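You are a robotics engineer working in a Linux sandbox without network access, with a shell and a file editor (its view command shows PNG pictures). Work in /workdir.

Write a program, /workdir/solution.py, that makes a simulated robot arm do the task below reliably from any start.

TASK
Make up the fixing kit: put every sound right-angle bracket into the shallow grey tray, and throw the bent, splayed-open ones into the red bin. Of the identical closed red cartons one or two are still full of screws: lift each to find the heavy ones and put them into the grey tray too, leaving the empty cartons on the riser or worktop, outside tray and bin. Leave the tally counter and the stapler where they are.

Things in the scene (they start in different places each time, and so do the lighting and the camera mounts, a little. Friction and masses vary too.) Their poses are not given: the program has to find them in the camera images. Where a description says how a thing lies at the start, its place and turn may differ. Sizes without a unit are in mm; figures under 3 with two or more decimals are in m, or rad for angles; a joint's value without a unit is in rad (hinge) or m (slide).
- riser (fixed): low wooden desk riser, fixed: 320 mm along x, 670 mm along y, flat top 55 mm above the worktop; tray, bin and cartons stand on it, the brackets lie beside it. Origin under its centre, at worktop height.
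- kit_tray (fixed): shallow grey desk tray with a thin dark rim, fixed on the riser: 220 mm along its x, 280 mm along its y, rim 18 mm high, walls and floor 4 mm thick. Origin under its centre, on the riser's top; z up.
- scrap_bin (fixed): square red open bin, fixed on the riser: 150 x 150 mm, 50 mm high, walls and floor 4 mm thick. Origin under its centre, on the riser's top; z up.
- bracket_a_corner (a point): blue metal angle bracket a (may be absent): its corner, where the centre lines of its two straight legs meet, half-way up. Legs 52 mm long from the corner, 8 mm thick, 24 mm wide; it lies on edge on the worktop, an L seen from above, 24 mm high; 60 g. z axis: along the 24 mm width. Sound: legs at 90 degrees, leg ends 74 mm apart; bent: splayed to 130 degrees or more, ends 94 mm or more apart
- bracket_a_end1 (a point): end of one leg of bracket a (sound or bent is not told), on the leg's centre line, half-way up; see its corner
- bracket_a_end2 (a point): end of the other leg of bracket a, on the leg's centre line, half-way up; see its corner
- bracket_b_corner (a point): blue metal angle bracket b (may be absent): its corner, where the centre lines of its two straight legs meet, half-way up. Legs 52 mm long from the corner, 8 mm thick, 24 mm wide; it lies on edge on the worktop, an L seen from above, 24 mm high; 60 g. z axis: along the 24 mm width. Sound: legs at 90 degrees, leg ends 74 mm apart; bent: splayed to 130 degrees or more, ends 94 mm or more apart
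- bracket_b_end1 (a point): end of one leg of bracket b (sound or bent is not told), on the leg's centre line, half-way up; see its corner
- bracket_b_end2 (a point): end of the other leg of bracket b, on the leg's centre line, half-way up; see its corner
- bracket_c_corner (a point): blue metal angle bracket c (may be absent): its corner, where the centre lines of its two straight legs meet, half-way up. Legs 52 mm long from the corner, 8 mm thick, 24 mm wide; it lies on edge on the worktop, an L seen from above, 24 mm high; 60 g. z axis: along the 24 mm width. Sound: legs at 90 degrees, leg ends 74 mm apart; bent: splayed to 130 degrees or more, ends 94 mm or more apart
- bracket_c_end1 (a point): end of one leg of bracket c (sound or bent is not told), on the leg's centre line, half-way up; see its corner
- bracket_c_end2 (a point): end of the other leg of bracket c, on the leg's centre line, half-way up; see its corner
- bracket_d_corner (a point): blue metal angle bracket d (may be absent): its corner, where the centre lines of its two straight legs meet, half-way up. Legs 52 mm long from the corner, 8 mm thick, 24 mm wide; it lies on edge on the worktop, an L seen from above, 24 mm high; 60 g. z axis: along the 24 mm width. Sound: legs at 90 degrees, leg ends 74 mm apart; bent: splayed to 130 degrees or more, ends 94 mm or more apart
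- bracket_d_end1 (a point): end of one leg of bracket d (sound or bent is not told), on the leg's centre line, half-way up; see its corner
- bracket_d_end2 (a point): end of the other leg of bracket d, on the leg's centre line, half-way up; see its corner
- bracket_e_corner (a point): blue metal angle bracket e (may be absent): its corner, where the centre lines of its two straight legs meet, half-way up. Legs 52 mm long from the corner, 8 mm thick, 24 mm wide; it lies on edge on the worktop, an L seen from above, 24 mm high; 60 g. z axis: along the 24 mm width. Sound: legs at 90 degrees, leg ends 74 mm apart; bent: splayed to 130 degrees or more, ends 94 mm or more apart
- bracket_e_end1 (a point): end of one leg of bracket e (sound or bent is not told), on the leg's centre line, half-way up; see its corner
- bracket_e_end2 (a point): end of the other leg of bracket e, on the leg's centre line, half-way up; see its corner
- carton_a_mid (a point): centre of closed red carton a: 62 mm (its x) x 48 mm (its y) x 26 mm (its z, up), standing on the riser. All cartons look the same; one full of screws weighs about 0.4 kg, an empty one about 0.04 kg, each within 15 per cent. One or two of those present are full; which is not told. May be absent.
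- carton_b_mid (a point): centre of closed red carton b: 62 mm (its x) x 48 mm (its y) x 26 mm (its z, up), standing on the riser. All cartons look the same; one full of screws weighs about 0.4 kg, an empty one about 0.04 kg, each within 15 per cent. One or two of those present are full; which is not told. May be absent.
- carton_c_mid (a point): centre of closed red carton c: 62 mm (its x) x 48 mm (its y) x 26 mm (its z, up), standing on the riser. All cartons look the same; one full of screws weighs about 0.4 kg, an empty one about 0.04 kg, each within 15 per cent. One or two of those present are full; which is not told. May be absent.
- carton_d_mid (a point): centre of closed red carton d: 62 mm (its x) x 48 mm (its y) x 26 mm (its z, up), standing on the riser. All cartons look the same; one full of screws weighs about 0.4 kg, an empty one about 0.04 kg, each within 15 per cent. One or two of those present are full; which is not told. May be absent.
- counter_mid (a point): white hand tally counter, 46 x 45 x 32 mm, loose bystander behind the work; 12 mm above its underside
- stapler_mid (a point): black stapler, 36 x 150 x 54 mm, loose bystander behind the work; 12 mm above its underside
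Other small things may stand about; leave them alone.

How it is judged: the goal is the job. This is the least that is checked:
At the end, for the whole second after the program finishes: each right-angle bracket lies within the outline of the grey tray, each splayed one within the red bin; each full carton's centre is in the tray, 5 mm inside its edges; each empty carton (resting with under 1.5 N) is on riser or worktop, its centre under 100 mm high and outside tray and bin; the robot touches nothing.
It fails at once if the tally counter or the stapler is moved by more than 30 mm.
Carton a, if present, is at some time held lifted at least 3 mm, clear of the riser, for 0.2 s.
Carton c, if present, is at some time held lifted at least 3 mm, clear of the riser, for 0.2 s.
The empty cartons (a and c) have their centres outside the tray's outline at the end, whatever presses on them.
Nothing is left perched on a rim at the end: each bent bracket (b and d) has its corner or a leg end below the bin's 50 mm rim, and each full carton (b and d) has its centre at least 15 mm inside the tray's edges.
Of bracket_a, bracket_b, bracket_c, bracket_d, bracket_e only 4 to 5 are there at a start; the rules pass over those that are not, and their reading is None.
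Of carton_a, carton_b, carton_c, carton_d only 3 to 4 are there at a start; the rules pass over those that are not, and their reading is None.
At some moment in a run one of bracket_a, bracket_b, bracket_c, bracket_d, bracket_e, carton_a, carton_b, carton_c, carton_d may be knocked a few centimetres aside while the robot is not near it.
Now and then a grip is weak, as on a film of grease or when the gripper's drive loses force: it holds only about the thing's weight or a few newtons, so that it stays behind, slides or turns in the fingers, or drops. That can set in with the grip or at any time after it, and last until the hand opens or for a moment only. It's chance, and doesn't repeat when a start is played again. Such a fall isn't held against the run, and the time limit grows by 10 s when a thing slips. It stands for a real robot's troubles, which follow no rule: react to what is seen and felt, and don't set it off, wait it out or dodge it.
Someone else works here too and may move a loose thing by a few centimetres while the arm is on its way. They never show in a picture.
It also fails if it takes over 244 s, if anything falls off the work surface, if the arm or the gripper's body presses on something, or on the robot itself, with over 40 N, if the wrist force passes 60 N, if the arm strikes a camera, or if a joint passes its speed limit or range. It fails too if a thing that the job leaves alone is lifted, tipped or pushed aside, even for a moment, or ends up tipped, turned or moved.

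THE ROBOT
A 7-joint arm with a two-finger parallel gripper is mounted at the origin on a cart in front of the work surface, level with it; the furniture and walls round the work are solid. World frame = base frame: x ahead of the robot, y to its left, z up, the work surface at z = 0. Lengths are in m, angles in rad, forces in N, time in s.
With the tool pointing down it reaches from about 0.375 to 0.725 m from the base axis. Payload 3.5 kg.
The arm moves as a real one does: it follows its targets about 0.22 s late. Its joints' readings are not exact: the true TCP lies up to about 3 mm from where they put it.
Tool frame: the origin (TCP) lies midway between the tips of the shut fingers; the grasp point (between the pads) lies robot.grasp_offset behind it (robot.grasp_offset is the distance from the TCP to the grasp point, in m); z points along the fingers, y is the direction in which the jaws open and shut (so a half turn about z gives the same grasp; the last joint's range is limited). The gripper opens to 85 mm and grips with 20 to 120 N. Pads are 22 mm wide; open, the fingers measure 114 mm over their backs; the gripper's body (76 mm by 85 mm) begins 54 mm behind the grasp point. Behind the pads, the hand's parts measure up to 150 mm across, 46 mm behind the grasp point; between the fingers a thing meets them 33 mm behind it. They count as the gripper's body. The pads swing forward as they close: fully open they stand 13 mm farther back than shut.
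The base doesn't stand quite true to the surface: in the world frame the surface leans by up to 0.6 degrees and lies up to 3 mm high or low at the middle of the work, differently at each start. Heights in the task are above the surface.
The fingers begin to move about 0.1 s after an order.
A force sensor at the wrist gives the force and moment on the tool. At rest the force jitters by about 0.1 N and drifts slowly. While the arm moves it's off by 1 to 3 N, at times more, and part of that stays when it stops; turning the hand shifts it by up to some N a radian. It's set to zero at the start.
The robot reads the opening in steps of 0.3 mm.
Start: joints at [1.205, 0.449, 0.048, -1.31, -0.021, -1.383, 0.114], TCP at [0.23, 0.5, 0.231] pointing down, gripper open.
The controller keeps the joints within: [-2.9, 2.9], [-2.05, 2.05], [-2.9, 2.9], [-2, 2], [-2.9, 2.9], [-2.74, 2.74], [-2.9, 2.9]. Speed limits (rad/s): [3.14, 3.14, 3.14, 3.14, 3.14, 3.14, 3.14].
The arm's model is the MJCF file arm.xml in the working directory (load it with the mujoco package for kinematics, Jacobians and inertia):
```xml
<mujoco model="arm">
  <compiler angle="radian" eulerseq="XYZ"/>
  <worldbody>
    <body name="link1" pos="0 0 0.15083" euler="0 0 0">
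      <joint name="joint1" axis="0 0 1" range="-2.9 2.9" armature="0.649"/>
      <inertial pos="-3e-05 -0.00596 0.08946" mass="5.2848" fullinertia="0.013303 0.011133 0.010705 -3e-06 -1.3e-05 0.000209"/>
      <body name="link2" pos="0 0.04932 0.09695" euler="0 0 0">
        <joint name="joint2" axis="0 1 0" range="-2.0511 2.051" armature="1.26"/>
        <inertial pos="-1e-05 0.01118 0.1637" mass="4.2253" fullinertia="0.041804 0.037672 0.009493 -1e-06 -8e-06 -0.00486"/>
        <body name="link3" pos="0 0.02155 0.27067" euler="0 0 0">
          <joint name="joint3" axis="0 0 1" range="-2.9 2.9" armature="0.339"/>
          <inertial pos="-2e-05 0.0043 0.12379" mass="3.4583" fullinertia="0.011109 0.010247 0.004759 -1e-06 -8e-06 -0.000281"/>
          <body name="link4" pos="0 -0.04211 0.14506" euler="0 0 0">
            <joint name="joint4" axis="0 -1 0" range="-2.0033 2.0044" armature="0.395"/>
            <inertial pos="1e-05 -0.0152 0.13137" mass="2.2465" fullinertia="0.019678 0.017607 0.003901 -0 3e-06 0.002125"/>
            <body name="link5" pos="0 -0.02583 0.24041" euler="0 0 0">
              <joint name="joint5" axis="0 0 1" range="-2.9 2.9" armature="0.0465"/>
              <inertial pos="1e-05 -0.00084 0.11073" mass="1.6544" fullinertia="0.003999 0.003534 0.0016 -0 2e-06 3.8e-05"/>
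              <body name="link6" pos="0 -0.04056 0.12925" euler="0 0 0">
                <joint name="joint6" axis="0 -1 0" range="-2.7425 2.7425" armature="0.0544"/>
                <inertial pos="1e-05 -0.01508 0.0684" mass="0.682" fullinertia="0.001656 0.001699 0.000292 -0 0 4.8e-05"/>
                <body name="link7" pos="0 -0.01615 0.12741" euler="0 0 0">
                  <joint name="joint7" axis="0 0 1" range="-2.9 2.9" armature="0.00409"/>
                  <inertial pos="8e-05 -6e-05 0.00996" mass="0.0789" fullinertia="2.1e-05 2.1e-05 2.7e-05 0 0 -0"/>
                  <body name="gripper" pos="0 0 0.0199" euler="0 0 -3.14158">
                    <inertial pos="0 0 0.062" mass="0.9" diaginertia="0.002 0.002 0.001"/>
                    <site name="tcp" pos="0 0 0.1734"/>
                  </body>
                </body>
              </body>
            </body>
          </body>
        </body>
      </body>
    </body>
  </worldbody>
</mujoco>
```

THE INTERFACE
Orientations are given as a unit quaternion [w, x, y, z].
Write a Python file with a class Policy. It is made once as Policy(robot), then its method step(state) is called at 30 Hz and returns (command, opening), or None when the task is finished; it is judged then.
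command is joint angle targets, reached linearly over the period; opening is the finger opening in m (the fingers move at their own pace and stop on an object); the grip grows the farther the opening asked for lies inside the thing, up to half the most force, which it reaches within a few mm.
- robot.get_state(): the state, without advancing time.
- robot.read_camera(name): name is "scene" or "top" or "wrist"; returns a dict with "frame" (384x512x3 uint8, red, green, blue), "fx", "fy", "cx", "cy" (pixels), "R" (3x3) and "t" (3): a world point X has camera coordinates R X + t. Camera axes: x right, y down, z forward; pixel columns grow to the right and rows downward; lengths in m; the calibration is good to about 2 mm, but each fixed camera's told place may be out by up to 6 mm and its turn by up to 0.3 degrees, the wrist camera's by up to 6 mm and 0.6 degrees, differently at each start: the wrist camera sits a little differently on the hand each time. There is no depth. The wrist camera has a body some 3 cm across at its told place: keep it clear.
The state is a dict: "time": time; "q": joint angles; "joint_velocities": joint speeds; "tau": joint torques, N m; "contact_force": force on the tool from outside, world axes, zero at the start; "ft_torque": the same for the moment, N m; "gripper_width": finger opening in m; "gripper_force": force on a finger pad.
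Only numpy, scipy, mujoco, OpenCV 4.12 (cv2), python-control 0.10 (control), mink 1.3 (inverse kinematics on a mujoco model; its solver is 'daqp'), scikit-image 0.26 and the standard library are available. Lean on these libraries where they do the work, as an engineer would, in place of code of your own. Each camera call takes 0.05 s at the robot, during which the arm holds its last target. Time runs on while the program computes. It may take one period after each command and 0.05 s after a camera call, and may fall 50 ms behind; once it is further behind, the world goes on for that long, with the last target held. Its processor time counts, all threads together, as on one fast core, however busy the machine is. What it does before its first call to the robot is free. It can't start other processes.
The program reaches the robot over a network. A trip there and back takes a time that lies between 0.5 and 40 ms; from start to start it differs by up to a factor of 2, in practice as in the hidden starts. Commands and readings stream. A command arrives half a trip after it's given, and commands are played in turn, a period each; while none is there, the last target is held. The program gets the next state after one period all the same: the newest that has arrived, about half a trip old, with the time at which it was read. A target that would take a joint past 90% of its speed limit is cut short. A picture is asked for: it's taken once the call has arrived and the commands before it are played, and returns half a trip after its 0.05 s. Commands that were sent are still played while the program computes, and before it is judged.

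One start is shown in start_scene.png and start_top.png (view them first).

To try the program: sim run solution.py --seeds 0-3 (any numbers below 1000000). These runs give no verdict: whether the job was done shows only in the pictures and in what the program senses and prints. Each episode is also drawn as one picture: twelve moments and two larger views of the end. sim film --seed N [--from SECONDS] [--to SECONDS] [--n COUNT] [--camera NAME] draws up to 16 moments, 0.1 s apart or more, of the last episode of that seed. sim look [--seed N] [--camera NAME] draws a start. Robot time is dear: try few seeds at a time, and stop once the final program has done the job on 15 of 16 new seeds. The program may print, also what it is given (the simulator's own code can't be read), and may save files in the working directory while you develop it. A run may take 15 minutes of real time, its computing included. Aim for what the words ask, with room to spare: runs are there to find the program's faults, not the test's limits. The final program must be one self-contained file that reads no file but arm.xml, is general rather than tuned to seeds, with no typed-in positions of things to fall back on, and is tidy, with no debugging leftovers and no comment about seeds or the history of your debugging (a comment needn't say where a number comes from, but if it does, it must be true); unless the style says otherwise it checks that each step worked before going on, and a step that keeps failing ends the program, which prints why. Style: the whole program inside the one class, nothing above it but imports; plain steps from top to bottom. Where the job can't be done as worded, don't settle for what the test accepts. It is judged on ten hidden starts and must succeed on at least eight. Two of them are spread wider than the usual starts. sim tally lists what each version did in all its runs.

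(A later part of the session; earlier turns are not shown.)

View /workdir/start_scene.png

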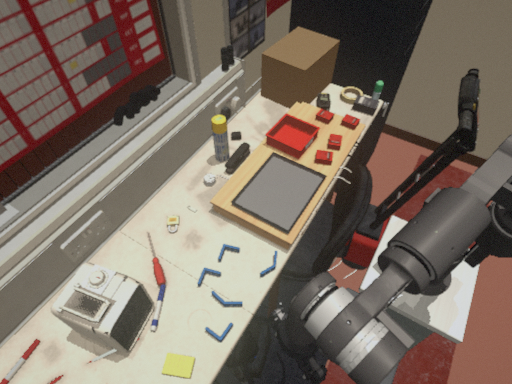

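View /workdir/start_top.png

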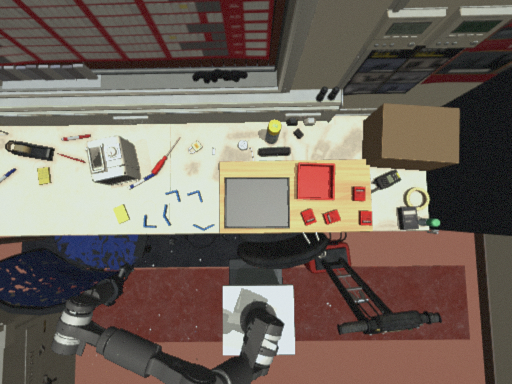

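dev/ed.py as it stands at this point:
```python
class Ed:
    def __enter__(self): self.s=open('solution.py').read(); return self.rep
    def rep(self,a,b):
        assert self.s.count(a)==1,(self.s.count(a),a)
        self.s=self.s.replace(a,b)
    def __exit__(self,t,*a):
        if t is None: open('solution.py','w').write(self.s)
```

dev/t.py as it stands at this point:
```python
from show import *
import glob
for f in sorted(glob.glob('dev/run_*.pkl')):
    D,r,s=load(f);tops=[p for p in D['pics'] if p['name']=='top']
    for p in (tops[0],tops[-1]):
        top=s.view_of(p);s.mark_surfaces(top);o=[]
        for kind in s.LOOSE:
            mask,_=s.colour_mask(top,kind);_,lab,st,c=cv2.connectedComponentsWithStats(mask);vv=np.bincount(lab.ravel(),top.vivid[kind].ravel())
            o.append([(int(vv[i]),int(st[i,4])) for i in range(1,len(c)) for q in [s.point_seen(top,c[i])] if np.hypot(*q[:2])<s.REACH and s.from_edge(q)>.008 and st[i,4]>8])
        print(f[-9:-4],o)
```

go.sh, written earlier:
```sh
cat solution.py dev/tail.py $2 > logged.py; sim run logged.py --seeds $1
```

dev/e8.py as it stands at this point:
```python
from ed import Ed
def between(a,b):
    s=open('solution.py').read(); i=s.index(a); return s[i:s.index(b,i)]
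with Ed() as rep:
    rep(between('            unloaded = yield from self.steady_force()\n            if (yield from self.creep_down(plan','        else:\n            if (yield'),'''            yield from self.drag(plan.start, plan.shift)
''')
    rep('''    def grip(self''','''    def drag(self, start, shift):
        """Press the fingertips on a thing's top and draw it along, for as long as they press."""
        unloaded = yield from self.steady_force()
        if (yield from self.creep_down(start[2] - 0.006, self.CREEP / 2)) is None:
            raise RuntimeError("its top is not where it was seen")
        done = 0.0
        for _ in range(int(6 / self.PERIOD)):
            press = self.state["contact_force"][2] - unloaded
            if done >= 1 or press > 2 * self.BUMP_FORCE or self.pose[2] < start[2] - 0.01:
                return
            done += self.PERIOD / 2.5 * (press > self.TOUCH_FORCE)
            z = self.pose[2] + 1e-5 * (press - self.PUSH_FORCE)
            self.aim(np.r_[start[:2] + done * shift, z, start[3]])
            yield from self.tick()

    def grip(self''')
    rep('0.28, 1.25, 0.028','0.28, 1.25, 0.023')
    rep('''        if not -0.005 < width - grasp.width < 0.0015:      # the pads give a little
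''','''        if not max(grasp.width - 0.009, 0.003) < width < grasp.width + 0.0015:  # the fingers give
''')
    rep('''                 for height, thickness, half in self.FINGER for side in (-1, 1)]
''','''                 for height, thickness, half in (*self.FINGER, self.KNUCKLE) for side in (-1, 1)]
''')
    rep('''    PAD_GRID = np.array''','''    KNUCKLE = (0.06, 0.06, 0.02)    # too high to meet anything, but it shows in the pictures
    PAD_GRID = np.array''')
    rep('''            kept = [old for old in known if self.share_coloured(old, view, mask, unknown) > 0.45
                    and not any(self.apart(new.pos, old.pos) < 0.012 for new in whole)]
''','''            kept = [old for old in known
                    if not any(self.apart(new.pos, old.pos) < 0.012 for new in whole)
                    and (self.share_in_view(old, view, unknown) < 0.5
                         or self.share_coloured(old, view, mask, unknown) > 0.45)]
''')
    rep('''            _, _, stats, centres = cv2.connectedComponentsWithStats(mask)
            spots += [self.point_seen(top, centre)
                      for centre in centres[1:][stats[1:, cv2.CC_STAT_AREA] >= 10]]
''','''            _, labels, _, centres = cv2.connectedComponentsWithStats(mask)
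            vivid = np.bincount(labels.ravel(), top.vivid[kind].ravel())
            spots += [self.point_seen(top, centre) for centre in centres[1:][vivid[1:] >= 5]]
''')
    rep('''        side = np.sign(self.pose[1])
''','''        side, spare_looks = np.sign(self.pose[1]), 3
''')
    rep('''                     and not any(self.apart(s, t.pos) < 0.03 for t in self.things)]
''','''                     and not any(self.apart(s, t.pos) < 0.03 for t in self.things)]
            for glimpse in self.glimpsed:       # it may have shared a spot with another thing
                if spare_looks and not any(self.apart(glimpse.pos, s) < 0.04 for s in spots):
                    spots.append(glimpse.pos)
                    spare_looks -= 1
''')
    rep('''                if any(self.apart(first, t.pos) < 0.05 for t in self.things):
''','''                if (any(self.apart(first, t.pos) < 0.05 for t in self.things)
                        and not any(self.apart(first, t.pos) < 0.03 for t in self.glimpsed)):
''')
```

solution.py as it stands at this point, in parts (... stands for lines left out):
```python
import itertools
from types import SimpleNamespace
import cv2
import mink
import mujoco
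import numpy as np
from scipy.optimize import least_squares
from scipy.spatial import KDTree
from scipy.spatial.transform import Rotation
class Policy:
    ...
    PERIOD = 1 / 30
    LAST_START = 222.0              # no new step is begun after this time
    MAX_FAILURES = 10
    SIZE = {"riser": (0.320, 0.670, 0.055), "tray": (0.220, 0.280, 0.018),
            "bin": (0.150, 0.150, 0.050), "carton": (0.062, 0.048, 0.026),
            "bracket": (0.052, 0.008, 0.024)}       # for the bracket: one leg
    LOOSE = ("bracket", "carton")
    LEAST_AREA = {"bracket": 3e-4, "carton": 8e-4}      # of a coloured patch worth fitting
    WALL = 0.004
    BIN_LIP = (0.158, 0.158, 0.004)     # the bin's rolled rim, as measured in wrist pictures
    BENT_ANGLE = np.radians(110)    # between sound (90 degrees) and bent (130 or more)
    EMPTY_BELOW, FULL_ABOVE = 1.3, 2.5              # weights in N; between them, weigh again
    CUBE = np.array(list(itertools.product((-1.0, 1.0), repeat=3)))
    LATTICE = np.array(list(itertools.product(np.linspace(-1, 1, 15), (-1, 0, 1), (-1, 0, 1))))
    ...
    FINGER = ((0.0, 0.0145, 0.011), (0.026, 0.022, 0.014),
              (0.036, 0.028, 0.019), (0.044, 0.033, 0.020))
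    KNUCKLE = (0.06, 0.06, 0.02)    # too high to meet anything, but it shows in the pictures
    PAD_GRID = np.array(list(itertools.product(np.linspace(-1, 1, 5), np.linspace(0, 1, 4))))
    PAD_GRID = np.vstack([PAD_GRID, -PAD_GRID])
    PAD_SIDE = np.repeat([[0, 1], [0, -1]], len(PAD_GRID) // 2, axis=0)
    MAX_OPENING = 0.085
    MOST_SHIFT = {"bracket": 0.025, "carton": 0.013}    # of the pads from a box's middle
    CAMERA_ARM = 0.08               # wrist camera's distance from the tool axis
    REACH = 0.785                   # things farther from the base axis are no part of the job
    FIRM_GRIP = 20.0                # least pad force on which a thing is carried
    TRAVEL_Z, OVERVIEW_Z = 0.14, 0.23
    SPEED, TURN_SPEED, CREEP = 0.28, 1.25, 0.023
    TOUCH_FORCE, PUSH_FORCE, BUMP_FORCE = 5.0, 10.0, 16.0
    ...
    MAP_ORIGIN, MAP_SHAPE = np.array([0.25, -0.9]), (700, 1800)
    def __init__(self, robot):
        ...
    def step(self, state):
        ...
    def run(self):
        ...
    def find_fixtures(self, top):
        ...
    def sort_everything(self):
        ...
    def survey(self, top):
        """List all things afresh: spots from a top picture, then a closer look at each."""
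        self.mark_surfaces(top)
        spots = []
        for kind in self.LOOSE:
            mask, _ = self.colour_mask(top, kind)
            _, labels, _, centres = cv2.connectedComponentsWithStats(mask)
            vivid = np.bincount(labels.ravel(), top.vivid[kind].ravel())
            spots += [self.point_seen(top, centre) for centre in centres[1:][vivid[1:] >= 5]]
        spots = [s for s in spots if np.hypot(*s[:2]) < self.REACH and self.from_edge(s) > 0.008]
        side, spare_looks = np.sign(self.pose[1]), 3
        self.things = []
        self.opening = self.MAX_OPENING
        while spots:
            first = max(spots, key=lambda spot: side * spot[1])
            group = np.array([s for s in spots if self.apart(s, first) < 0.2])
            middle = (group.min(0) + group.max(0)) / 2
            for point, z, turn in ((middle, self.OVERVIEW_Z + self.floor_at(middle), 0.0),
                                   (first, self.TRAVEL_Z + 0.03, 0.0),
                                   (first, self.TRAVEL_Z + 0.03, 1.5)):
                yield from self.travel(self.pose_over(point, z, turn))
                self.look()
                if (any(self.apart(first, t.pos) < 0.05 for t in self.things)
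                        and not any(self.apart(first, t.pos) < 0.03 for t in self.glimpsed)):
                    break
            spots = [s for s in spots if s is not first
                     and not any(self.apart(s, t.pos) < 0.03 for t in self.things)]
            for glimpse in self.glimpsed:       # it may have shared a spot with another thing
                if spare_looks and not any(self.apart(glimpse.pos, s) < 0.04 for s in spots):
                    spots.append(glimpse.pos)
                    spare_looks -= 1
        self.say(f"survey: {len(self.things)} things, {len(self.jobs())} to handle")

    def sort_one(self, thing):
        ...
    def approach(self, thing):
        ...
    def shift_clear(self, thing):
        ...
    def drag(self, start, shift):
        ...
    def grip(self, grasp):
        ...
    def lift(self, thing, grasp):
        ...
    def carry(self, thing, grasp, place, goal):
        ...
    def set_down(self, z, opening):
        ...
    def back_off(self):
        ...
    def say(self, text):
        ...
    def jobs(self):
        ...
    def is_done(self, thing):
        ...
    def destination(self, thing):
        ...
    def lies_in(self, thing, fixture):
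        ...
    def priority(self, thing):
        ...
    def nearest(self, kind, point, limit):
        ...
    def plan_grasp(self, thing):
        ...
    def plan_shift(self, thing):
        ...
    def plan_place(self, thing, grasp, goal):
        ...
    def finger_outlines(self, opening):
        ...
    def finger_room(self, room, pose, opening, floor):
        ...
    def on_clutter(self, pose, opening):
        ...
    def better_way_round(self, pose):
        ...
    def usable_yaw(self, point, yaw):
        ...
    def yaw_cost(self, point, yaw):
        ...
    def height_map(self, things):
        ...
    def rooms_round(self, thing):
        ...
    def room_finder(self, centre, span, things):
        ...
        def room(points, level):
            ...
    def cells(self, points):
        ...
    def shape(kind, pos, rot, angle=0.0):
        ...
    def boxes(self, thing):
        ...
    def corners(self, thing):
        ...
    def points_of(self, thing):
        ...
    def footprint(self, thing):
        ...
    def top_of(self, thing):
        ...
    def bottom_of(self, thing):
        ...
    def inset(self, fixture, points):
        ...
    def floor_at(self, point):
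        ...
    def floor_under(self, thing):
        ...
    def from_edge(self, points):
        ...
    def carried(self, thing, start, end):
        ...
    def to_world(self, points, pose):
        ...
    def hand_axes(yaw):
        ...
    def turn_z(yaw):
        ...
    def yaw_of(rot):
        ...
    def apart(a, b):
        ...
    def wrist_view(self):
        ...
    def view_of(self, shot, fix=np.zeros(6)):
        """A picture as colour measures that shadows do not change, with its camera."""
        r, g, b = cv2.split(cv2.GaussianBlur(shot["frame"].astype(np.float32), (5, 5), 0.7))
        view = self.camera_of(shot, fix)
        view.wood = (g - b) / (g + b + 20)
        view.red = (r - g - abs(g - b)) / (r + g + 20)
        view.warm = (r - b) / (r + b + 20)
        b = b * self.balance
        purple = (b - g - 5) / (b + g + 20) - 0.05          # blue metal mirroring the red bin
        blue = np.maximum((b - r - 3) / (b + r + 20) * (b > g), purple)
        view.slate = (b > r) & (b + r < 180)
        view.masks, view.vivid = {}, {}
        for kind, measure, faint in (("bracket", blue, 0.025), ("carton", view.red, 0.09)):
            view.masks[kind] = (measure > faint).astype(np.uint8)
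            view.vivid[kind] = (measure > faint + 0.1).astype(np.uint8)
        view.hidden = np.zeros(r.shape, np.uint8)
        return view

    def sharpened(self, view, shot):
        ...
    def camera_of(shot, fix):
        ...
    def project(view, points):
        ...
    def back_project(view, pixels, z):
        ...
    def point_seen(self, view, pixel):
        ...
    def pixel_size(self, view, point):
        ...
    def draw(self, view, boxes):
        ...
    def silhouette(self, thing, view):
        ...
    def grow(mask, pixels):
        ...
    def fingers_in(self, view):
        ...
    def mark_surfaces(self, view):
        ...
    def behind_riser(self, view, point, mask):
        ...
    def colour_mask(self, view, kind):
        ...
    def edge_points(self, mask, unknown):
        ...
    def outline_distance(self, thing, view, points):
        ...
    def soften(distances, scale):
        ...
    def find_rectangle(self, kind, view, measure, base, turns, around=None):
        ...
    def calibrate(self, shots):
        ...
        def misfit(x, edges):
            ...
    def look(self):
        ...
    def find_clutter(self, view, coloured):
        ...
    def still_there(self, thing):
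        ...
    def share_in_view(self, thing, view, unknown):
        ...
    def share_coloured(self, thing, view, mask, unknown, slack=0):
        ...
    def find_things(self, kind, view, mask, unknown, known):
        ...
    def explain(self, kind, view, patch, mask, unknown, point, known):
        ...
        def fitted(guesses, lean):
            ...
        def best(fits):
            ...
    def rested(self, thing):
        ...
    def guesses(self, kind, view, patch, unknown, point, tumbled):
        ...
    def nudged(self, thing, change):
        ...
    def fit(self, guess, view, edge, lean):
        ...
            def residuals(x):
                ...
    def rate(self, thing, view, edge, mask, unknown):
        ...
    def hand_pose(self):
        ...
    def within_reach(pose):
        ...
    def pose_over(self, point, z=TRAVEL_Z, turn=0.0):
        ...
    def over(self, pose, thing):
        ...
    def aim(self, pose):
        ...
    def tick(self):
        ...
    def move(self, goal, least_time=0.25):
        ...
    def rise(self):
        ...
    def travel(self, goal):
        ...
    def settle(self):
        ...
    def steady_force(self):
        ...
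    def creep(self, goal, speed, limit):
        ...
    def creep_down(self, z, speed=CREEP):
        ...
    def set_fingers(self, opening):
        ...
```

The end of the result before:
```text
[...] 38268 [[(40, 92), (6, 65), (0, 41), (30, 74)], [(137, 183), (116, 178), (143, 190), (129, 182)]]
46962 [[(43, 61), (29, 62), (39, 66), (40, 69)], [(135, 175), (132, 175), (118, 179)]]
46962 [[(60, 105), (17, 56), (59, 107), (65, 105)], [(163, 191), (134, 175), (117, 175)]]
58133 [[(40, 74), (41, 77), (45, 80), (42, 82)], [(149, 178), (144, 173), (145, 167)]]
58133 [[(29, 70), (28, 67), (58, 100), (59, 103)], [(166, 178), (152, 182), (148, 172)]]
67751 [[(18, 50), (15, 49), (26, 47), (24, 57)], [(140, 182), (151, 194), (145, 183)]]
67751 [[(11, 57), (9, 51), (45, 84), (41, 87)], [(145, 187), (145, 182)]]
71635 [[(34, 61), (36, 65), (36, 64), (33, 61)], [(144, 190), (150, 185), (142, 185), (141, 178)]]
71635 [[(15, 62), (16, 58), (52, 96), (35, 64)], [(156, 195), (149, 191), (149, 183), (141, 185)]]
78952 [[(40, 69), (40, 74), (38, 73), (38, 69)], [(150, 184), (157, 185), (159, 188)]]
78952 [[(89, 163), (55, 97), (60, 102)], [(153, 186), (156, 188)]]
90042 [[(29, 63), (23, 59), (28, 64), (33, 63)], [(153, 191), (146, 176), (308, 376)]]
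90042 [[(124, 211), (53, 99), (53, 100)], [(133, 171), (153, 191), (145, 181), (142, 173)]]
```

```bash
cd /workdir; cat > dev/e9.py <<'E'
from ed import Ed
with Ed() as rep:
    rep('''            _, labels, _, centres = cv2.connectedComponentsWithStats(mask)
            vivid = np.bincount(labels.ravel(), top.vivid[kind].ravel())
            spots += [self.point_seen(top, centre) for centre in centres[1:][vivid[1:] >= 5]]
''','''            _, _, stats, centres = cv2.connectedComponentsWithStats(mask)
            spots += [self.point_seen(top, centre)
                      for centre in centres[1:][stats[1:, cv2.CC_STAT_AREA] >= 10]]
''')
    rep('(b + r + 20) * (b > g), purple)','(b + r + 20) * ((b > g) & (r < 180)), purple)')
E
python dev/e9.py; python dev/t.py | cut -d']' -f1; bash dev/go.sh 51 dev/shove.py | grep -v '^   *[gr]'; cat solution.py
```

```text
04463 [[(5, 43), (10, 48), (18, 57), (20, 51)
04463 [[(35, 80), (5, 43), (42, 81), (41, 85)
09144 [[(23, 48), (23, 52), (16, 49), (30, 55)
09144 [[(50, 89), (25, 70), (47, 86), (50, 88)
10264 [[(35, 61), (38, 63), (32, 61), (43, 67), (42, 70)
10264 [[(68, 111), (66, 106), (36, 77), (42, 79), (64, 104)
15409 [[(33, 58), (39, 59), (42, 64), (37, 56)
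15409 [[(39, 82), (66, 112), (61, 109), (63, 104)
25616 [[(33, 56), (32, 59), (32, 63), (41, 63), (35, 61)
25616 [[(75, 127), (33, 79), (51, 92), (32, 63), (36, 60)
33978 [[(43, 65), (49, 69), (43, 67), (41, 67), (48, 68)
33978 [[(64, 157), (61, 102), (64, 102), (60, 108)
34842 [[(35, 62), (41, 66), (37, 62), (40, 64), (35, 61)
34842 [[(50, 85), (34, 136), (48, 89), (46, 92)
36916 [[(35, 58), (38, 60), (40, 65), (39, 58), (33, 57)
36916 [[(55, 174), (64, 102), (61, 100), (65, 99)
38268 [[(8, 44), (25, 53), (14, 49), (28, 52)
38268 [[(40, 92), (6, 65), (0, 41), (30, 74)
46962 [[(43, 61), (29, 62), (39, 66), (40, 69)
46962 [[(60, 105), (17, 56), (59, 107), (65, 105)
58133 [[(40, 66), (41, 66), (45, 71), (42, 70)
58133 [[(29, 70), (28, 67), (58, 100), (59, 103)
67751 [[(18, 50), (15, 49), (26, 47), (24, 57)
67751 [[(11, 57), (9, 51), (45, 84), (41, 87)
71635 [[(34, 60), (36, 57), (36, 64), (33, 59)
71635 [[(15, 62), (16, 58), (52, 96), (35, 64)
78952 [[(40, 58), (40, 64), (38, 60), (38, 58)
78952 [[(89, 163), (55, 91), (60, 96)
90042 [[(29, 58), (23, 50), (28, 57), (33, 57)
90042 [[(124, 211), (53, 99), (53, 100)
seed 51: ran (208.48 s, 9.57 s of it while the program computed)
  peaks (forces smoothed over 0.04 s; joint_speed as a share of its limit): {'wrist_N': 22.97, 'joint_speed': 0.77}; upsets: ['bracket_e knocked at 48.5 s']
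  printed:
      16.4 s  survey: 8 things, 8 to handle
      54.3 s  survey: 8 things, 8 to handle
      60.8 s  carton: it slipped out of the fingers
      67.6 s  carton: it slipped out of the fingers
      76.3 s  carton weighs 4.16 N
      82.8 s  carton put down: tray
      96.0 s  bracket put down: tray
     110.8 s  bracket put down: bin
     117.6 s  carton weighs 0.72 N
     123.4 s  carton put down: riser
     137.8 s  bracket put down: tray
     152.0 s  bracket put down: tray
     153.6 s  no room round a bracket: dragging it clear
     163.4 s  no room round a bracket: pushing it clear
     184.4 s  bracket put down: bin
     191.5 s  carton weighs 0.29 N
     196.7 s  carton put down: riser
     206.6 s  survey: 8 things, 0 to handle
     206.6 s  done: bracket at bin, bracket at bin, bracket at tray, bracket at tray, bracket at tray, carton at riser, carton at riser, carton at tray
    dev/run_34842.pkl fix [-0.0023 -0.0021  0.0056  0.0007 -0.0039 -0.0017] bal 1.051 dz 0.0019
seed 51 drawn, picture: /workdir/pics/film_23_51.png
1 run
import itertools
from types import SimpleNamespace

import cv2
import mink
import mujoco
import numpy as np
from scipy.optimize import least_squares
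from scipy.spatial import KDTree
from scipy.spatial.transform import Rotation


class Policy:
    """Makes up the fixing kit: sorts the brackets by angle and the cartons by weight.

    The top camera says where to look; the wrist camera measures things by fitting box
    models to their coloured outlines. Steps that take time are generators which yield
    once per control period. A step that did not work raises RuntimeError.
    A hand pose is (x, y, z, yaw) of the TCP, with the tool pointing down.
    """

    PERIOD = 1 / 30
    LAST_START = 222.0              # no new step is begun after this time
    MAX_FAILURES = 10

    SIZE = {"riser": (0.320, 0.670, 0.055), "tray": (0.220, 0.280, 0.018),
            "bin": (0.150, 0.150, 0.050), "carton": (0.062, 0.048, 0.026),
            "bracket": (0.052, 0.008, 0.024)}       # for the bracket: one leg
    LOOSE = ("bracket", "carton")
    LEAST_AREA = {"bracket": 3e-4, "carton": 8e-4}      # of a coloured patch worth fitting
    WALL = 0.004
    BIN_LIP = (0.158, 0.158, 0.004)     # the bin's rolled rim, as measured in wrist pictures
    BENT_ANGLE = np.radians(110)    # between sound (90 degrees) and bent (130 or more)
    EMPTY_BELOW, FULL_ABOVE = 1.3, 2.5              # weights in N; between them, weigh again
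    CUBE = np.array(list(itertools.product((-1.0, 1.0), repeat=3)))
    LATTICE = np.array(list(itertools.product(np.linspace(-1, 1, 15), (-1, 0, 1), (-1, 0, 1))))

    # Outline of a finger: height above its tip, thickness behind the pad's face, half width.
    FINGER = ((0.0, 0.0145, 0.011), (0.026, 0.022, 0.014),
              (0.036, 0.028, 0.019), (0.044, 0.033, 0.020))
    KNUCKLE = (0.06, 0.06, 0.02)    # too high to meet anything, but it shows in the pictures
    PAD_GRID = np.array(list(itertools.product(np.linspace(-1, 1, 5), np.linspace(0, 1, 4))))
    PAD_GRID = np.vstack([PAD_GRID, -PAD_GRID])
    PAD_SIDE = np.repeat([[0, 1], [0, -1]], len(PAD_GRID) // 2, axis=0)
    MAX_OPENING = 0.085
    MOST_SHIFT = {"bracket": 0.025, "carton": 0.013}    # of the pads from a box's middle
    CAMERA_ARM = 0.08               # wrist camera's distance from the tool axis
    REACH = 0.785                   # things farther from the base axis are no part of the job
    FIRM_GRIP = 20.0                # least pad force on which a thing is carried
    TRAVEL_Z, OVERVIEW_Z = 0.14, 0.23
    SPEED, TURN_SPEED, CREEP = 0.28, 1.25, 0.023
    TOUCH_FORCE, PUSH_FORCE, BUMP_FORCE = 5.0, 10.0, 16.0

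    # The patch of the world covered by height maps, at one cell per millimetre.
    MAP_ORIGIN, MAP_SHAPE = np.array([0.25, -0.9]), (700, 1800)

    def __init__(self, robot):
        cv2.setNumThreads(1)
        model = mujoco.MjModel.from_xml_path("arm.xml")
        self.target, self.measured = mink.Configuration(model), mink.Configuration(model)
        self.tool_task = mink.FrameTask("tcp", "site", position_cost=1.0, orientation_cost=0.5)
        self.elbow_task = mink.PostureTask(model, cost=[0, 0, 0.02, 0, 0.02, 0, 0])
        self.elbow_task.set_target(np.zeros(7))
        self.limits = [mink.ConfigurationLimit(model)]

        self.robot = robot
        self.state = robot.get_state()
        self.target.update(self.state["q"])
        self.pose = self.hand_pose()
        self.home = self.pose.copy()
        self.opening = self.MAX_OPENING
        self.held_width = None              # finger opening on the thing held, if any
        self.camera_fix = np.zeros(6)       # correction to the wrist camera's told pose
        self.balance = 1.0                  # gain on blue that makes the tray look grey
        self.riser = self.tray = self.bin = None
        self.things = []                    # brackets and cartons, as last seen
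        self.glimpsed = []                  # those only partly in the last wrist picture
        self.clutter = None                 # points on anything else in that picture
        self.failed_at = []                 # places of things on which a step failed
        self.weighed = []                   # (place, fixture it belongs to) of cartons put down
        self.full_carried = False
        self.program = self.run()

    def step(self, state):
        self.state = state
        try:
            next(self.program)
        except StopIteration:
            return None
        return self.target.q.copy(), self.opening

    # ------------------------------------------------------------------ the job

    def run(self):
        try:
            top = self.robot.read_camera("top")
            yield from self.find_fixtures(self.view_of(top))
            yield from self.survey(self.view_of(top))
            yield from self.sort_everything()
        except RuntimeError as reason:
            self.say(f"giving up: {reason}")
        try:
            yield from self.back_off()
        except RuntimeError as reason:
            self.say(f"cannot back off: {reason}")
        yield from self.settle()

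    def find_fixtures(self, top):
        """Find riser, tray and bin, and calibrate the wrist camera on the bin."""
        turns = np.radians(np.arange(-90, 90, 2.0))
        self.riser = self.find_rectangle("riser", top, top.wood, 0.0, [0.0])
        level = self.SIZE["riser"][2]
        self.tray = self.find_rectangle("tray", top, -top.wood, level, turns, self.riser)
        self.bin = self.find_rectangle("bin", top, top.red, level, turns[23:68], self.riser)

        yield from self.travel(self.pose_over(self.tray.pos, 0.28))
        tray_shot = self.robot.read_camera("wrist")
        bin_shots = []
        for turn, z in ((1.6, 0.21), (0.0, 0.25), (-1.6, 0.21)):
            yield from self.travel(self.pose_over(self.bin.pos, z, turn))
            bin_shots.append(self.robot.read_camera("wrist"))

        self.opening = 0.0
        floor = self.floor_at(self.bin.pos)
        yield from self.move(np.r_[self.pose[:2], floor + 0.014, self.pose[3]])
        touched = yield from self.creep_down(floor - 0.014, self.CREEP / 2)
        if touched is None:
            raise RuntimeError("the bin's floor is not where it was seen")
        for fixture in (self.riser, self.tray, self.bin):
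            fixture.pos[2] += touched - floor
        yield from self.rise()
        self.calibrate(bin_shots)

        view = self.view_of(tray_shot, self.camera_fix)
        turns = self.yaw_of(self.tray.rot) + np.radians(np.arange(-3, 3.1, 0.5))
        tray = self.find_rectangle("tray", view, -view.wood, self.top_of(self.riser), turns,
                                   self.tray)
        self.riser.pos[:2] += (tray.pos - self.tray.pos)[:2]    # the top camera's own error
        self.tray = tray
        red, _, blue = np.median(tray_shot["frame"][self.silhouette(tray, view) > 0], axis=0)
        self.balance = float(red / blue)

    def sort_everything(self):
        """Work through the things found, until a fresh survey finds nothing to do."""
        most = present = len(self.things)
        while self.jobs():
            if self.state["time"] > self.LAST_START:
                raise RuntimeError("out of time")
            thing = min(self.jobs(), key=self.priority)
            try:
                yield from self.sort_one(thing)
            except RuntimeError as reason:
                self.say(f"{thing.kind}: {reason}")
                self.failed_at.append(thing.pos)
                if len(self.failed_at) >= self.MAX_FAILURES:
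                    raise RuntimeError(f"{self.MAX_FAILURES} steps have failed, the last: {reason}")
                yield from self.back_off()
                yield from self.set_fingers(self.MAX_OPENING)
                self.look()
            lost = len(self.things) < present
            if (lost or not self.jobs()) and self.state["time"] < self.LAST_START:
                yield from self.travel(self.home)
                yield from self.survey(self.view_of(self.robot.read_camera("top")))
                present = len(self.things)
                most = max(most, present)
        if present < most:
            raise RuntimeError(f"all that can be found is sorted, but {most - present} of "
                               f"{most} things went missing")
        full = sum(self.destination(t) is self.tray for t in self.things if t.kind == "carton")
        if full not in (1, 2):
            raise RuntimeError(f"{full} cartons weighed as full, but one or two should")
        self.say("done: " + ", ".join(sorted(f"{t.kind} at {self.destination(t).kind}"
                                             for t in self.things)))

    def survey(self, top):
        """List all things afresh: spots from a top picture, then a closer look at each."""
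        self.mark_surfaces(top)
        spots = []
        for kind in self.LOOSE:
            mask, _ = self.colour_mask(top, kind)
            _, _, stats, centres = cv2.connectedComponentsWithStats(mask)
            spots += [self.point_seen(top, centre)
                      for centre in centres[1:][stats[1:, cv2.CC_STAT_AREA] >= 10]]
        spots = [s for s in spots if np.hypot(*s[:2]) < self.REACH and self.from_edge(s) > 0.008]
        side, spare_looks = np.sign(self.pose[1]), 3
        self.things = []
        self.opening = self.MAX_OPENING
        while spots:
            first = max(spots, key=lambda spot: side * spot[1])
            group = np.array([s for s in spots if self.apart(s, first) < 0.2])
            middle = (group.min(0) + group.max(0)) / 2
            for point, z, turn in ((middle, self.OVERVIEW_Z + self.floor_at(middle), 0.0),
                                   (first, self.TRAVEL_Z + 0.03, 0.0),
                                   (first, self.TRAVEL_Z + 0.03, 1.5)):
                yield from self.travel(self.pose_over(point, z, turn))
                self.look()
                if (any(self.apart(first, t.pos) < 0.05 for t in self.things)
                        and not any(self.apart(first, t.pos) < 0.03 for t in self.glimpsed)):
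                    break
            spots = [s for s in spots if s is not first
                     and not any(self.apart(s, t.pos) < 0.03 for t in self.things)]
            for glimpse in self.glimpsed:       # it may have shared a spot with another thing
                if spare_looks and not any(self.apart(glimpse.pos, s) < 0.04 for s in spots):
                    spots.append(glimpse.pos)
                    spare_looks -= 1
        self.say(f"survey: {len(self.things)} things, {len(self.jobs())} to handle")

    def sort_one(self, thing):
        """Pick a thing up, weigh it if it is a carton, and put it where it belongs."""
        thing, grasp, tare = yield from self.approach(thing)
        if grasp is None:
            return
        yield from self.grip(grasp)
        yield from self.lift(thing, grasp)
        if thing.kind == "carton":
            loaded = yield from self.steady_force()
            weight = tare - loaded
            self.say(f"carton weighs {weight:.2f} N")
            if self.EMPTY_BELOW < weight < self.FULL_ABOVE:
                raise RuntimeError("its weight is unclear")
            full = weight > self.FULL_ABOVE
            goal = self.tray if full else self.riser
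            self.full_carried |= full
        else:
            goal = self.destination(thing)

        self.things = [t for t in self.things if t is not thing]
        place = self.plan_place(thing, grasp, goal)
        yield from self.carry(thing, grasp, place, goal)
        if thing.kind == "carton":
            loaded = yield from self.steady_force()
        yield from self.set_down(place[2], grasp.release)

        planned = self.carried(thing, grasp.pose, place)
        self.things.append(planned)
        yield from self.rise()
        self.opening = self.MAX_OPENING
        unloaded = yield from self.steady_force()
        self.look()
        placed = self.nearest(thing.kind, planned.pos, 0.04)
        if placed is None or not self.lies_in(placed, goal):
            raise RuntimeError(f"it is not seen where it was put ({goal.kind})")
        if thing.kind == "carton":
            confirmed = (unloaded - loaded > (self.EMPTY_BELOW + self.FULL_ABOVE) / 2) == full
< truncated lines 300-978 >
...nown) > 0.45)]
            self.things = [thing for thing in self.things if thing.kind != kind] + kept + whole
            self.glimpsed += [new for new in found
                              if not any(self.apart(new.pos, t.pos) < 0.012 for t in kept + whole)]
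        self.clutter = self.find_clutter(view, coloured)

    def find_clutter(self, view, coloured):
        """A search tree of the points that show neither a bare surface nor a known thing."""
        worktop = (view.worktop & (1 - view.hidden)) > 0
        stray = coloured.copy()
        if worktop.sum() > 5000:
            for measure in (view.warm, view.wood):
                stray |= worktop & (abs(measure - np.median(measure[worktop])) > 0.06)
        for thing in self.things + self.glimpsed:
            stray &= 1 - self.grow(self.silhouette(thing, view), 5)
        rows, columns = 3 * np.array(np.nonzero(1 - self.grow(1 - stray, 2)[::3, ::3]))
        z = np.where(view.riser[rows, columns], self.top_of(self.riser) + 0.02,
                     self.bottom_of(self.riser) + 0.006)
        points = self.back_project(view, np.c_[columns, rows], z[:, None])
        return KDTree(points[:, :2]) if len(points) else None

    def still_there(self, thing):
        view = self.wrist_view()
        return self.share_coloured(thing, view, *self.colour_mask(view, thing.kind), slack=3) > 0.85

    def share_in_view(self, thing, view, unknown):
        pixels = self.project(view, self.points_of(thing)).astype(np.float32)[None]
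        return cv2.remap(1 - unknown, pixels, None, cv2.INTER_NEAREST).mean()

    def share_coloured(self, thing, view, mask, unknown, slack=0):
        """The share of a thing's visible part that has its colour; 1 if little is in view."""
        unknown = unknown | self.behind_riser(view, thing.pos, mask)
        if self.share_in_view(thing, view, unknown) < 0.25:
            return 1.0
        visible = self.silhouette(thing, view) & (1 - unknown)
        return (visible & self.grow(mask, slack)).sum() / max(visible.sum(), 1)

    def find_things(self, kind, view, mask, unknown, known):
        """Explain the patches of a colour mask by one thing after another, largest first."""
        found, mask, unknown = [], mask.copy(), unknown.copy()
        while True:
            count, labels, stats, centres = cv2.connectedComponentsWithStats(mask)
            if count < 2 or stats[1:, cv2.CC_STAT_AREA].max() < 250:
                return found
            label = 1 + stats[1:, cv2.CC_STAT_AREA].argmax()
            patch = (labels == label).astype(np.uint8)
            point = self.point_seen(view, centres[label])
            vivid_area = (patch & view.vivid[kind]).sum() * self.pixel_size(view, point) ** 2
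            thing = None
            if vivid_area > self.LEAST_AREA[kind] and np.hypot(*point[:2]) < self.REACH:
                blind = unknown | self.behind_riser(view, point, mask)
                thing = self.explain(kind, view, patch, mask, blind, point, known)
            if thing is None:
                mask &= 1 - patch
            else:
                found.append(thing)
                unknown |= self.grow(self.silhouette(thing, view), 2)
                mask &= 1 - unknown

    def explain(self, kind, view, patch, mask, unknown, point, known):
        """The thing that fits a patch best: as last seen, upright, tumbled, or leaning."""
        edge = self.edge_points(patch, unknown)

        def fitted(guesses, lean):
            things = [self.fit(guess, view, edge, lean) for guess in guesses]
            return [(*self.rate(thing, view, edge, mask, unknown), thing)
                    for thing in things if thing is not None]

        def best(fits):
            return max(fits, key=lambda fit: fit[0], default=(0, 0, None))

        if len(edge) < 30:
            return None
        earlier = [self.rested(t) for t in known if (self.silhouette(t, view) & patch).sum() > 100]
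        fits = fitted(earlier, False)
        for tumbled in (False, True):
            if best(fits)[1] < 0.85:
                fits += fitted(self.guesses(kind, view, patch, unknown, point, tumbled), False)
        if best(fits)[1] < 0.85:
            leading = sorted(fits, key=lambda fit: -fit[0])[:4]
            fits += [(0.85 * score, quality, thing)
                     for score, quality, thing in fitted([fit[2] for fit in leading], True)
                     if abs(thing.rot[2]).max() < 0.992 or abs(thing.rot[2, 2]) < 0.5]
        _, quality, thing = best(fits)
        in_a_heap = quality > 0.4 and self.share_coloured(thing, view, mask, unknown) > 0.97
        return thing if quality > 0.6 or in_a_heap else None

    def rested(self, thing):
        """A copy of a thing, lowered or raised onto the surface under it."""
        drop = self.floor_at(thing.pos) - self.bottom_of(thing)
        return self.nudged(thing, np.r_[0, 0, drop, 0, 0, 0, 0])

    def guesses(self, kind, view, patch, unknown, point, tumbled):
        """Rough poses for a patch, by sliding the outlines of resting poses over it."""
        on_side = Rotation.from_euler("x", np.pi / 2).as_matrix()
        if kind == "carton":
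            rests = [(on_side, 0), (on_side @ self.turn_z(np.pi / 2), 0)] if tumbled else [(np.eye(3), 0)]
        else:
            angles = np.radians([90, 135, 155])
            rests = [(np.eye(3), angle) for angle in angles]
            if tumbled:     # lying on one leg, or standing on both ends like a roof
                rests = [(on_side @ self.turn_z(turn), angle) for angle in angles
                         for turn in (angle / 2, -np.pi / 2)]
        shrink = self.pixel_size(view, point) / 0.002
        left, top, width, height = cv2.boundingRect(patch)
        signed = (2.0 * patch - 1) * (1 - unknown)
        warp = np.array([[shrink, 0, 45 - left * shrink], [0, shrink, 45 - top * shrink]])
        small = cv2.warpAffine(signed.astype(np.float32), warp,
                               (int(width * shrink) + 90, int(height * shrink) + 90))
        anchor = self.project(view, point)
        ranked = []
        for rot, angle in rests:
            resting = self.rested(self.shape(kind, point, rot, angle))
            middle = self.back_project(view, anchor, resting.pos[2])
            trials = []
            for yaw in np.radians(np.arange(0, 180 if kind == "carton" else 360, 12)):
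                trial = self.shape(kind, middle, self.turn_z(yaw) @ rot, angle)
                stamp = np.zeros((71, 71), np.uint8)
                for pixels in (self.project(view, self.corners(trial)) - anchor) * shrink + 35:
                    cv2.fillConvexPoly(stamp, cv2.convexHull(np.rint(pixels).astype(np.int32)), 1)
                stamp = 1.5 * stamp.astype(np.float32) - 0.5 * self.grow(stamp, 1).astype(np.float32)
                _, score, _, at = cv2.minMaxLoc(cv2.matchTemplate(small, stamp, cv2.TM_CCORR))
                pixel = (np.array(at) + 35 - warp[:, 2]) / shrink
                trial.pos = self.back_project(view, pixel, middle[2])
                trials.append((score, trial))
            ranked += sorted(trials, key=lambda trial: -trial[0])[:2]
        return [trial for _, trial in sorted(ranked, key=lambda trial: -trial[0])[:4]]

    def nudged(self, thing, change):
        """A copy of a thing, shifted, turned and opened by seven numbers."""
        return self.shape(thing.kind, thing.pos + change[:3],
                          cv2.Rodrigues(change[3:6])[0] @ thing.rot, thing.angle + change[6])

    def fit(self, guess, view, edge, lean):
        """Refine a pose on the edge points near it; it may tilt only if lean is set."""
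        spread = np.array([0.02, 0.02, 0.01 if lean else 0.003, 0.5, 0.5, 0.5, 0.3])
        free = [0, 1, 2, 5] + [3, 4] * lean + [6] * (guess.kind == "bracket")
        to_change = np.diag(spread)[:, free]
        x = np.zeros(len(free))
        for gate in np.array([0.012 if lean else 0.007, 0.0025]) / self.pixel_size(view, guess.pos):
            near = edge[abs(self.outline_distance(self.nudged(guess, to_change @ x), view, edge)) < gate]
            if len(near) < 20:
                return None

            def residuals(x):
                distances = self.outline_distance(self.nudged(guess, to_change @ x), view, near)
                return np.r_[0.5 * self.soften(distances, gate / 4), x]
            x = least_squares(residuals, x, method="lm", ftol=3e-3, max_nfev=15 * len(x)).x
        thing = self.nudged(guess, to_change @ x)
        if thing.kind == "bracket" and not np.radians(80) < thing.angle < np.radians(178):
            return None
        return thing

    def rate(self, thing, view, edge, mask, unknown):
        """How much outline a fit explains, and what share of its own outline is borne out."""
        corners = self.corners(thing).reshape(-1, 3)
        sunk = np.minimum(self.inset(self.riser, corners), self.top_of(self.riser) - corners[:, 2])
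        if sunk.max() > 0.01 or self.share_in_view(thing, view, unknown) < 0.4:
            return 0.0, 0.0
        expected = len(self.edge_points(self.silhouette(thing, view), unknown))
        matched = (abs(self.outline_distance(thing, view, edge)) < 1.5).sum()
        filled = self.share_coloured(thing, view, mask, unknown)
        quality = min(matched / max(expected, 40), 1) * min(filled + 0.1, 1)
        return matched * quality, quality

    # ------------------------------------------------------------------ motion

    def hand_pose(self):
        self.measured.update(self.state["q"])
        tool = self.measured.get_transform_frame_to_world("tcp", "site")
        position = tool.translation()
        return np.r_[position, self.usable_yaw(position, self.yaw_of(tool.rotation().as_matrix()))]

    @staticmethod
    def within_reach(pose):
        """A pose drawn in towards the base as far as is needed to keep the elbow bent."""
        stretch, wrist_over_shoulder = 0.777, pose[2] + 0.073
        radius = np.sqrt(stretch ** 2 - wrist_over_shoulder ** 2)
        return np.r_[pose[:2] * min(1, radius / np.hypot(*pose[:2])), pose[2:]]

    def pose_over(self, point, z=TRAVEL_Z, turn=0.0):
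        """A pose for looking down at a point, drawn in if the point is far out."""
        xy = point[:2] * min(1, (0.76 - 0.35 * z) / np.hypot(*point[:2]))
        return np.r_[xy, z, np.arctan2(xy[1], xy[0]) + turn]

    def over(self, pose, thing):
        return np.r_[pose[:2], max(self.TRAVEL_Z, self.top_of(thing) + 0.05), pose[3]]

    def aim(self, pose):
        rot = np.diag([0.0, 0.0, -1.0])
        rot[:2, :2] = self.hand_axes(pose[3]).T
        self.tool_task.set_target(
            mink.SE3.from_rotation_and_translation(mink.SO3.from_matrix(rot), pose[:3]))
        for _ in range(2):
            change = mink.solve_ik(self.target, [self.tool_task, self.elbow_task], 1.0, "daqp",
                                   damping=1e-4, limits=self.limits)
            self.target.integrate_inplace(change, 1.0)
        self.pose = np.array(pose)

    def tick(self):
        """Let one period pass, and notice if the thing held has gone."""
        yield
        if self.held_width is not None and self.state["gripper_width"] < self.held_width - 0.004:
            raise RuntimeError("it slipped out of the fingers")

    def move(self, goal, least_time=0.25):
        """Move in a straight line, stopping if the hand bumps into something."""
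        start, goal, force = self.pose, self.within_reach(goal), self.state["contact_force"]
        distance = np.linalg.norm(goal[:3] - start[:3])
        swing = np.arctan2(goal[1], goal[0]) - np.arctan2(start[1], start[0])
        turn = max(abs(goal[3] - start[3] - swing), abs(swing))
        if distance < 2e-4 and turn < 2e-3:
            return
        duration = max(least_time, distance / self.SPEED, 2 * np.sqrt(distance),
                       turn / self.TURN_SPEED)
        for u in np.linspace(0, 1, int(duration / self.PERIOD) + 2)[1:]:
            self.aim(start + (goal - start) * u ** 3 * (10 - 15 * u + 6 * u ** 2))
            yield from self.tick()
            felt = self.state["contact_force"]
            if min(np.linalg.norm(felt - force), np.linalg.norm(felt)) > self.BUMP_FORCE:
                here = self.hand_pose()
                self.aim(np.r_[here[:3] + 0.004 * felt / np.linalg.norm(felt), here[3]])
                raise RuntimeError("the hand bumped into something")

    def rise(self):
        if self.pose[2] < self.TRAVEL_Z:
            yield from self.move(np.r_[self.pose[:2], self.TRAVEL_Z, self.pose[3]])

    def travel(self, goal):
        yield from self.rise()
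        yield from self.move(goal)
        yield from self.settle()

    def settle(self):
        """Wait until the arm has caught up with its target."""
        for _ in range(30):
            yield from self.tick()
            if (np.linalg.norm(self.hand_pose()[:3] - self.pose[:3]) < 0.001
                    and abs(self.state["joint_velocities"]).max() < 0.02):
                return

    def steady_force(self):
        """The vertical force on the hand at rest."""
        yield from self.settle()
        readings = []
        for _ in range(8):
            yield from self.tick()
            readings.append(self.state["contact_force"][2])
        return np.mean(readings)

    def creep(self, goal, speed, limit):
        """Move slowly until the force against the hand passes limit; returns where, or None."""
        yield from self.settle()
        start, goal, force = self.pose, self.within_reach(goal), self.state["contact_force"]
        length = max(np.linalg.norm(goal[:3] - start[:3]), 1e-6)
        direction = (goal - start) / length
        for gone in np.arange(0, length + 0.4 * speed, speed * self.PERIOD):
            self.aim(start + min(gone, length) * direction)
            yield from self.tick()
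            if (force - self.state["contact_force"]) @ direction[:3] > limit:
                touched = start + direction * ((self.hand_pose() - start)[:3] @ direction[:3])
                for back in (0.006, 0.004, 0.002, 0.001):       # cancel what the arm still lags
                    self.aim(touched - back * direction)
                    yield from self.tick()
                return touched
        return None

    def creep_down(self, z, speed=CREEP):
        """Descend slowly to z; returns the height at which something was touched, or None."""
        goal = np.r_[self.pose[:2], min(z, self.pose[2]), self.pose[3]]
        touched = yield from self.creep(goal, speed, self.TOUCH_FORCE)
        return None if touched is None else touched[2]

    def set_fingers(self, opening):
        """Order an opening and wait until the fingers have stopped."""
        self.opening = opening
        widths = []
        while len(widths) < 10 or (np.ptp(widths[-4:]) > 0.0004 and len(widths) < 45):
            yield from self.tick()
            widths.append(self.state["gripper_width"])
```

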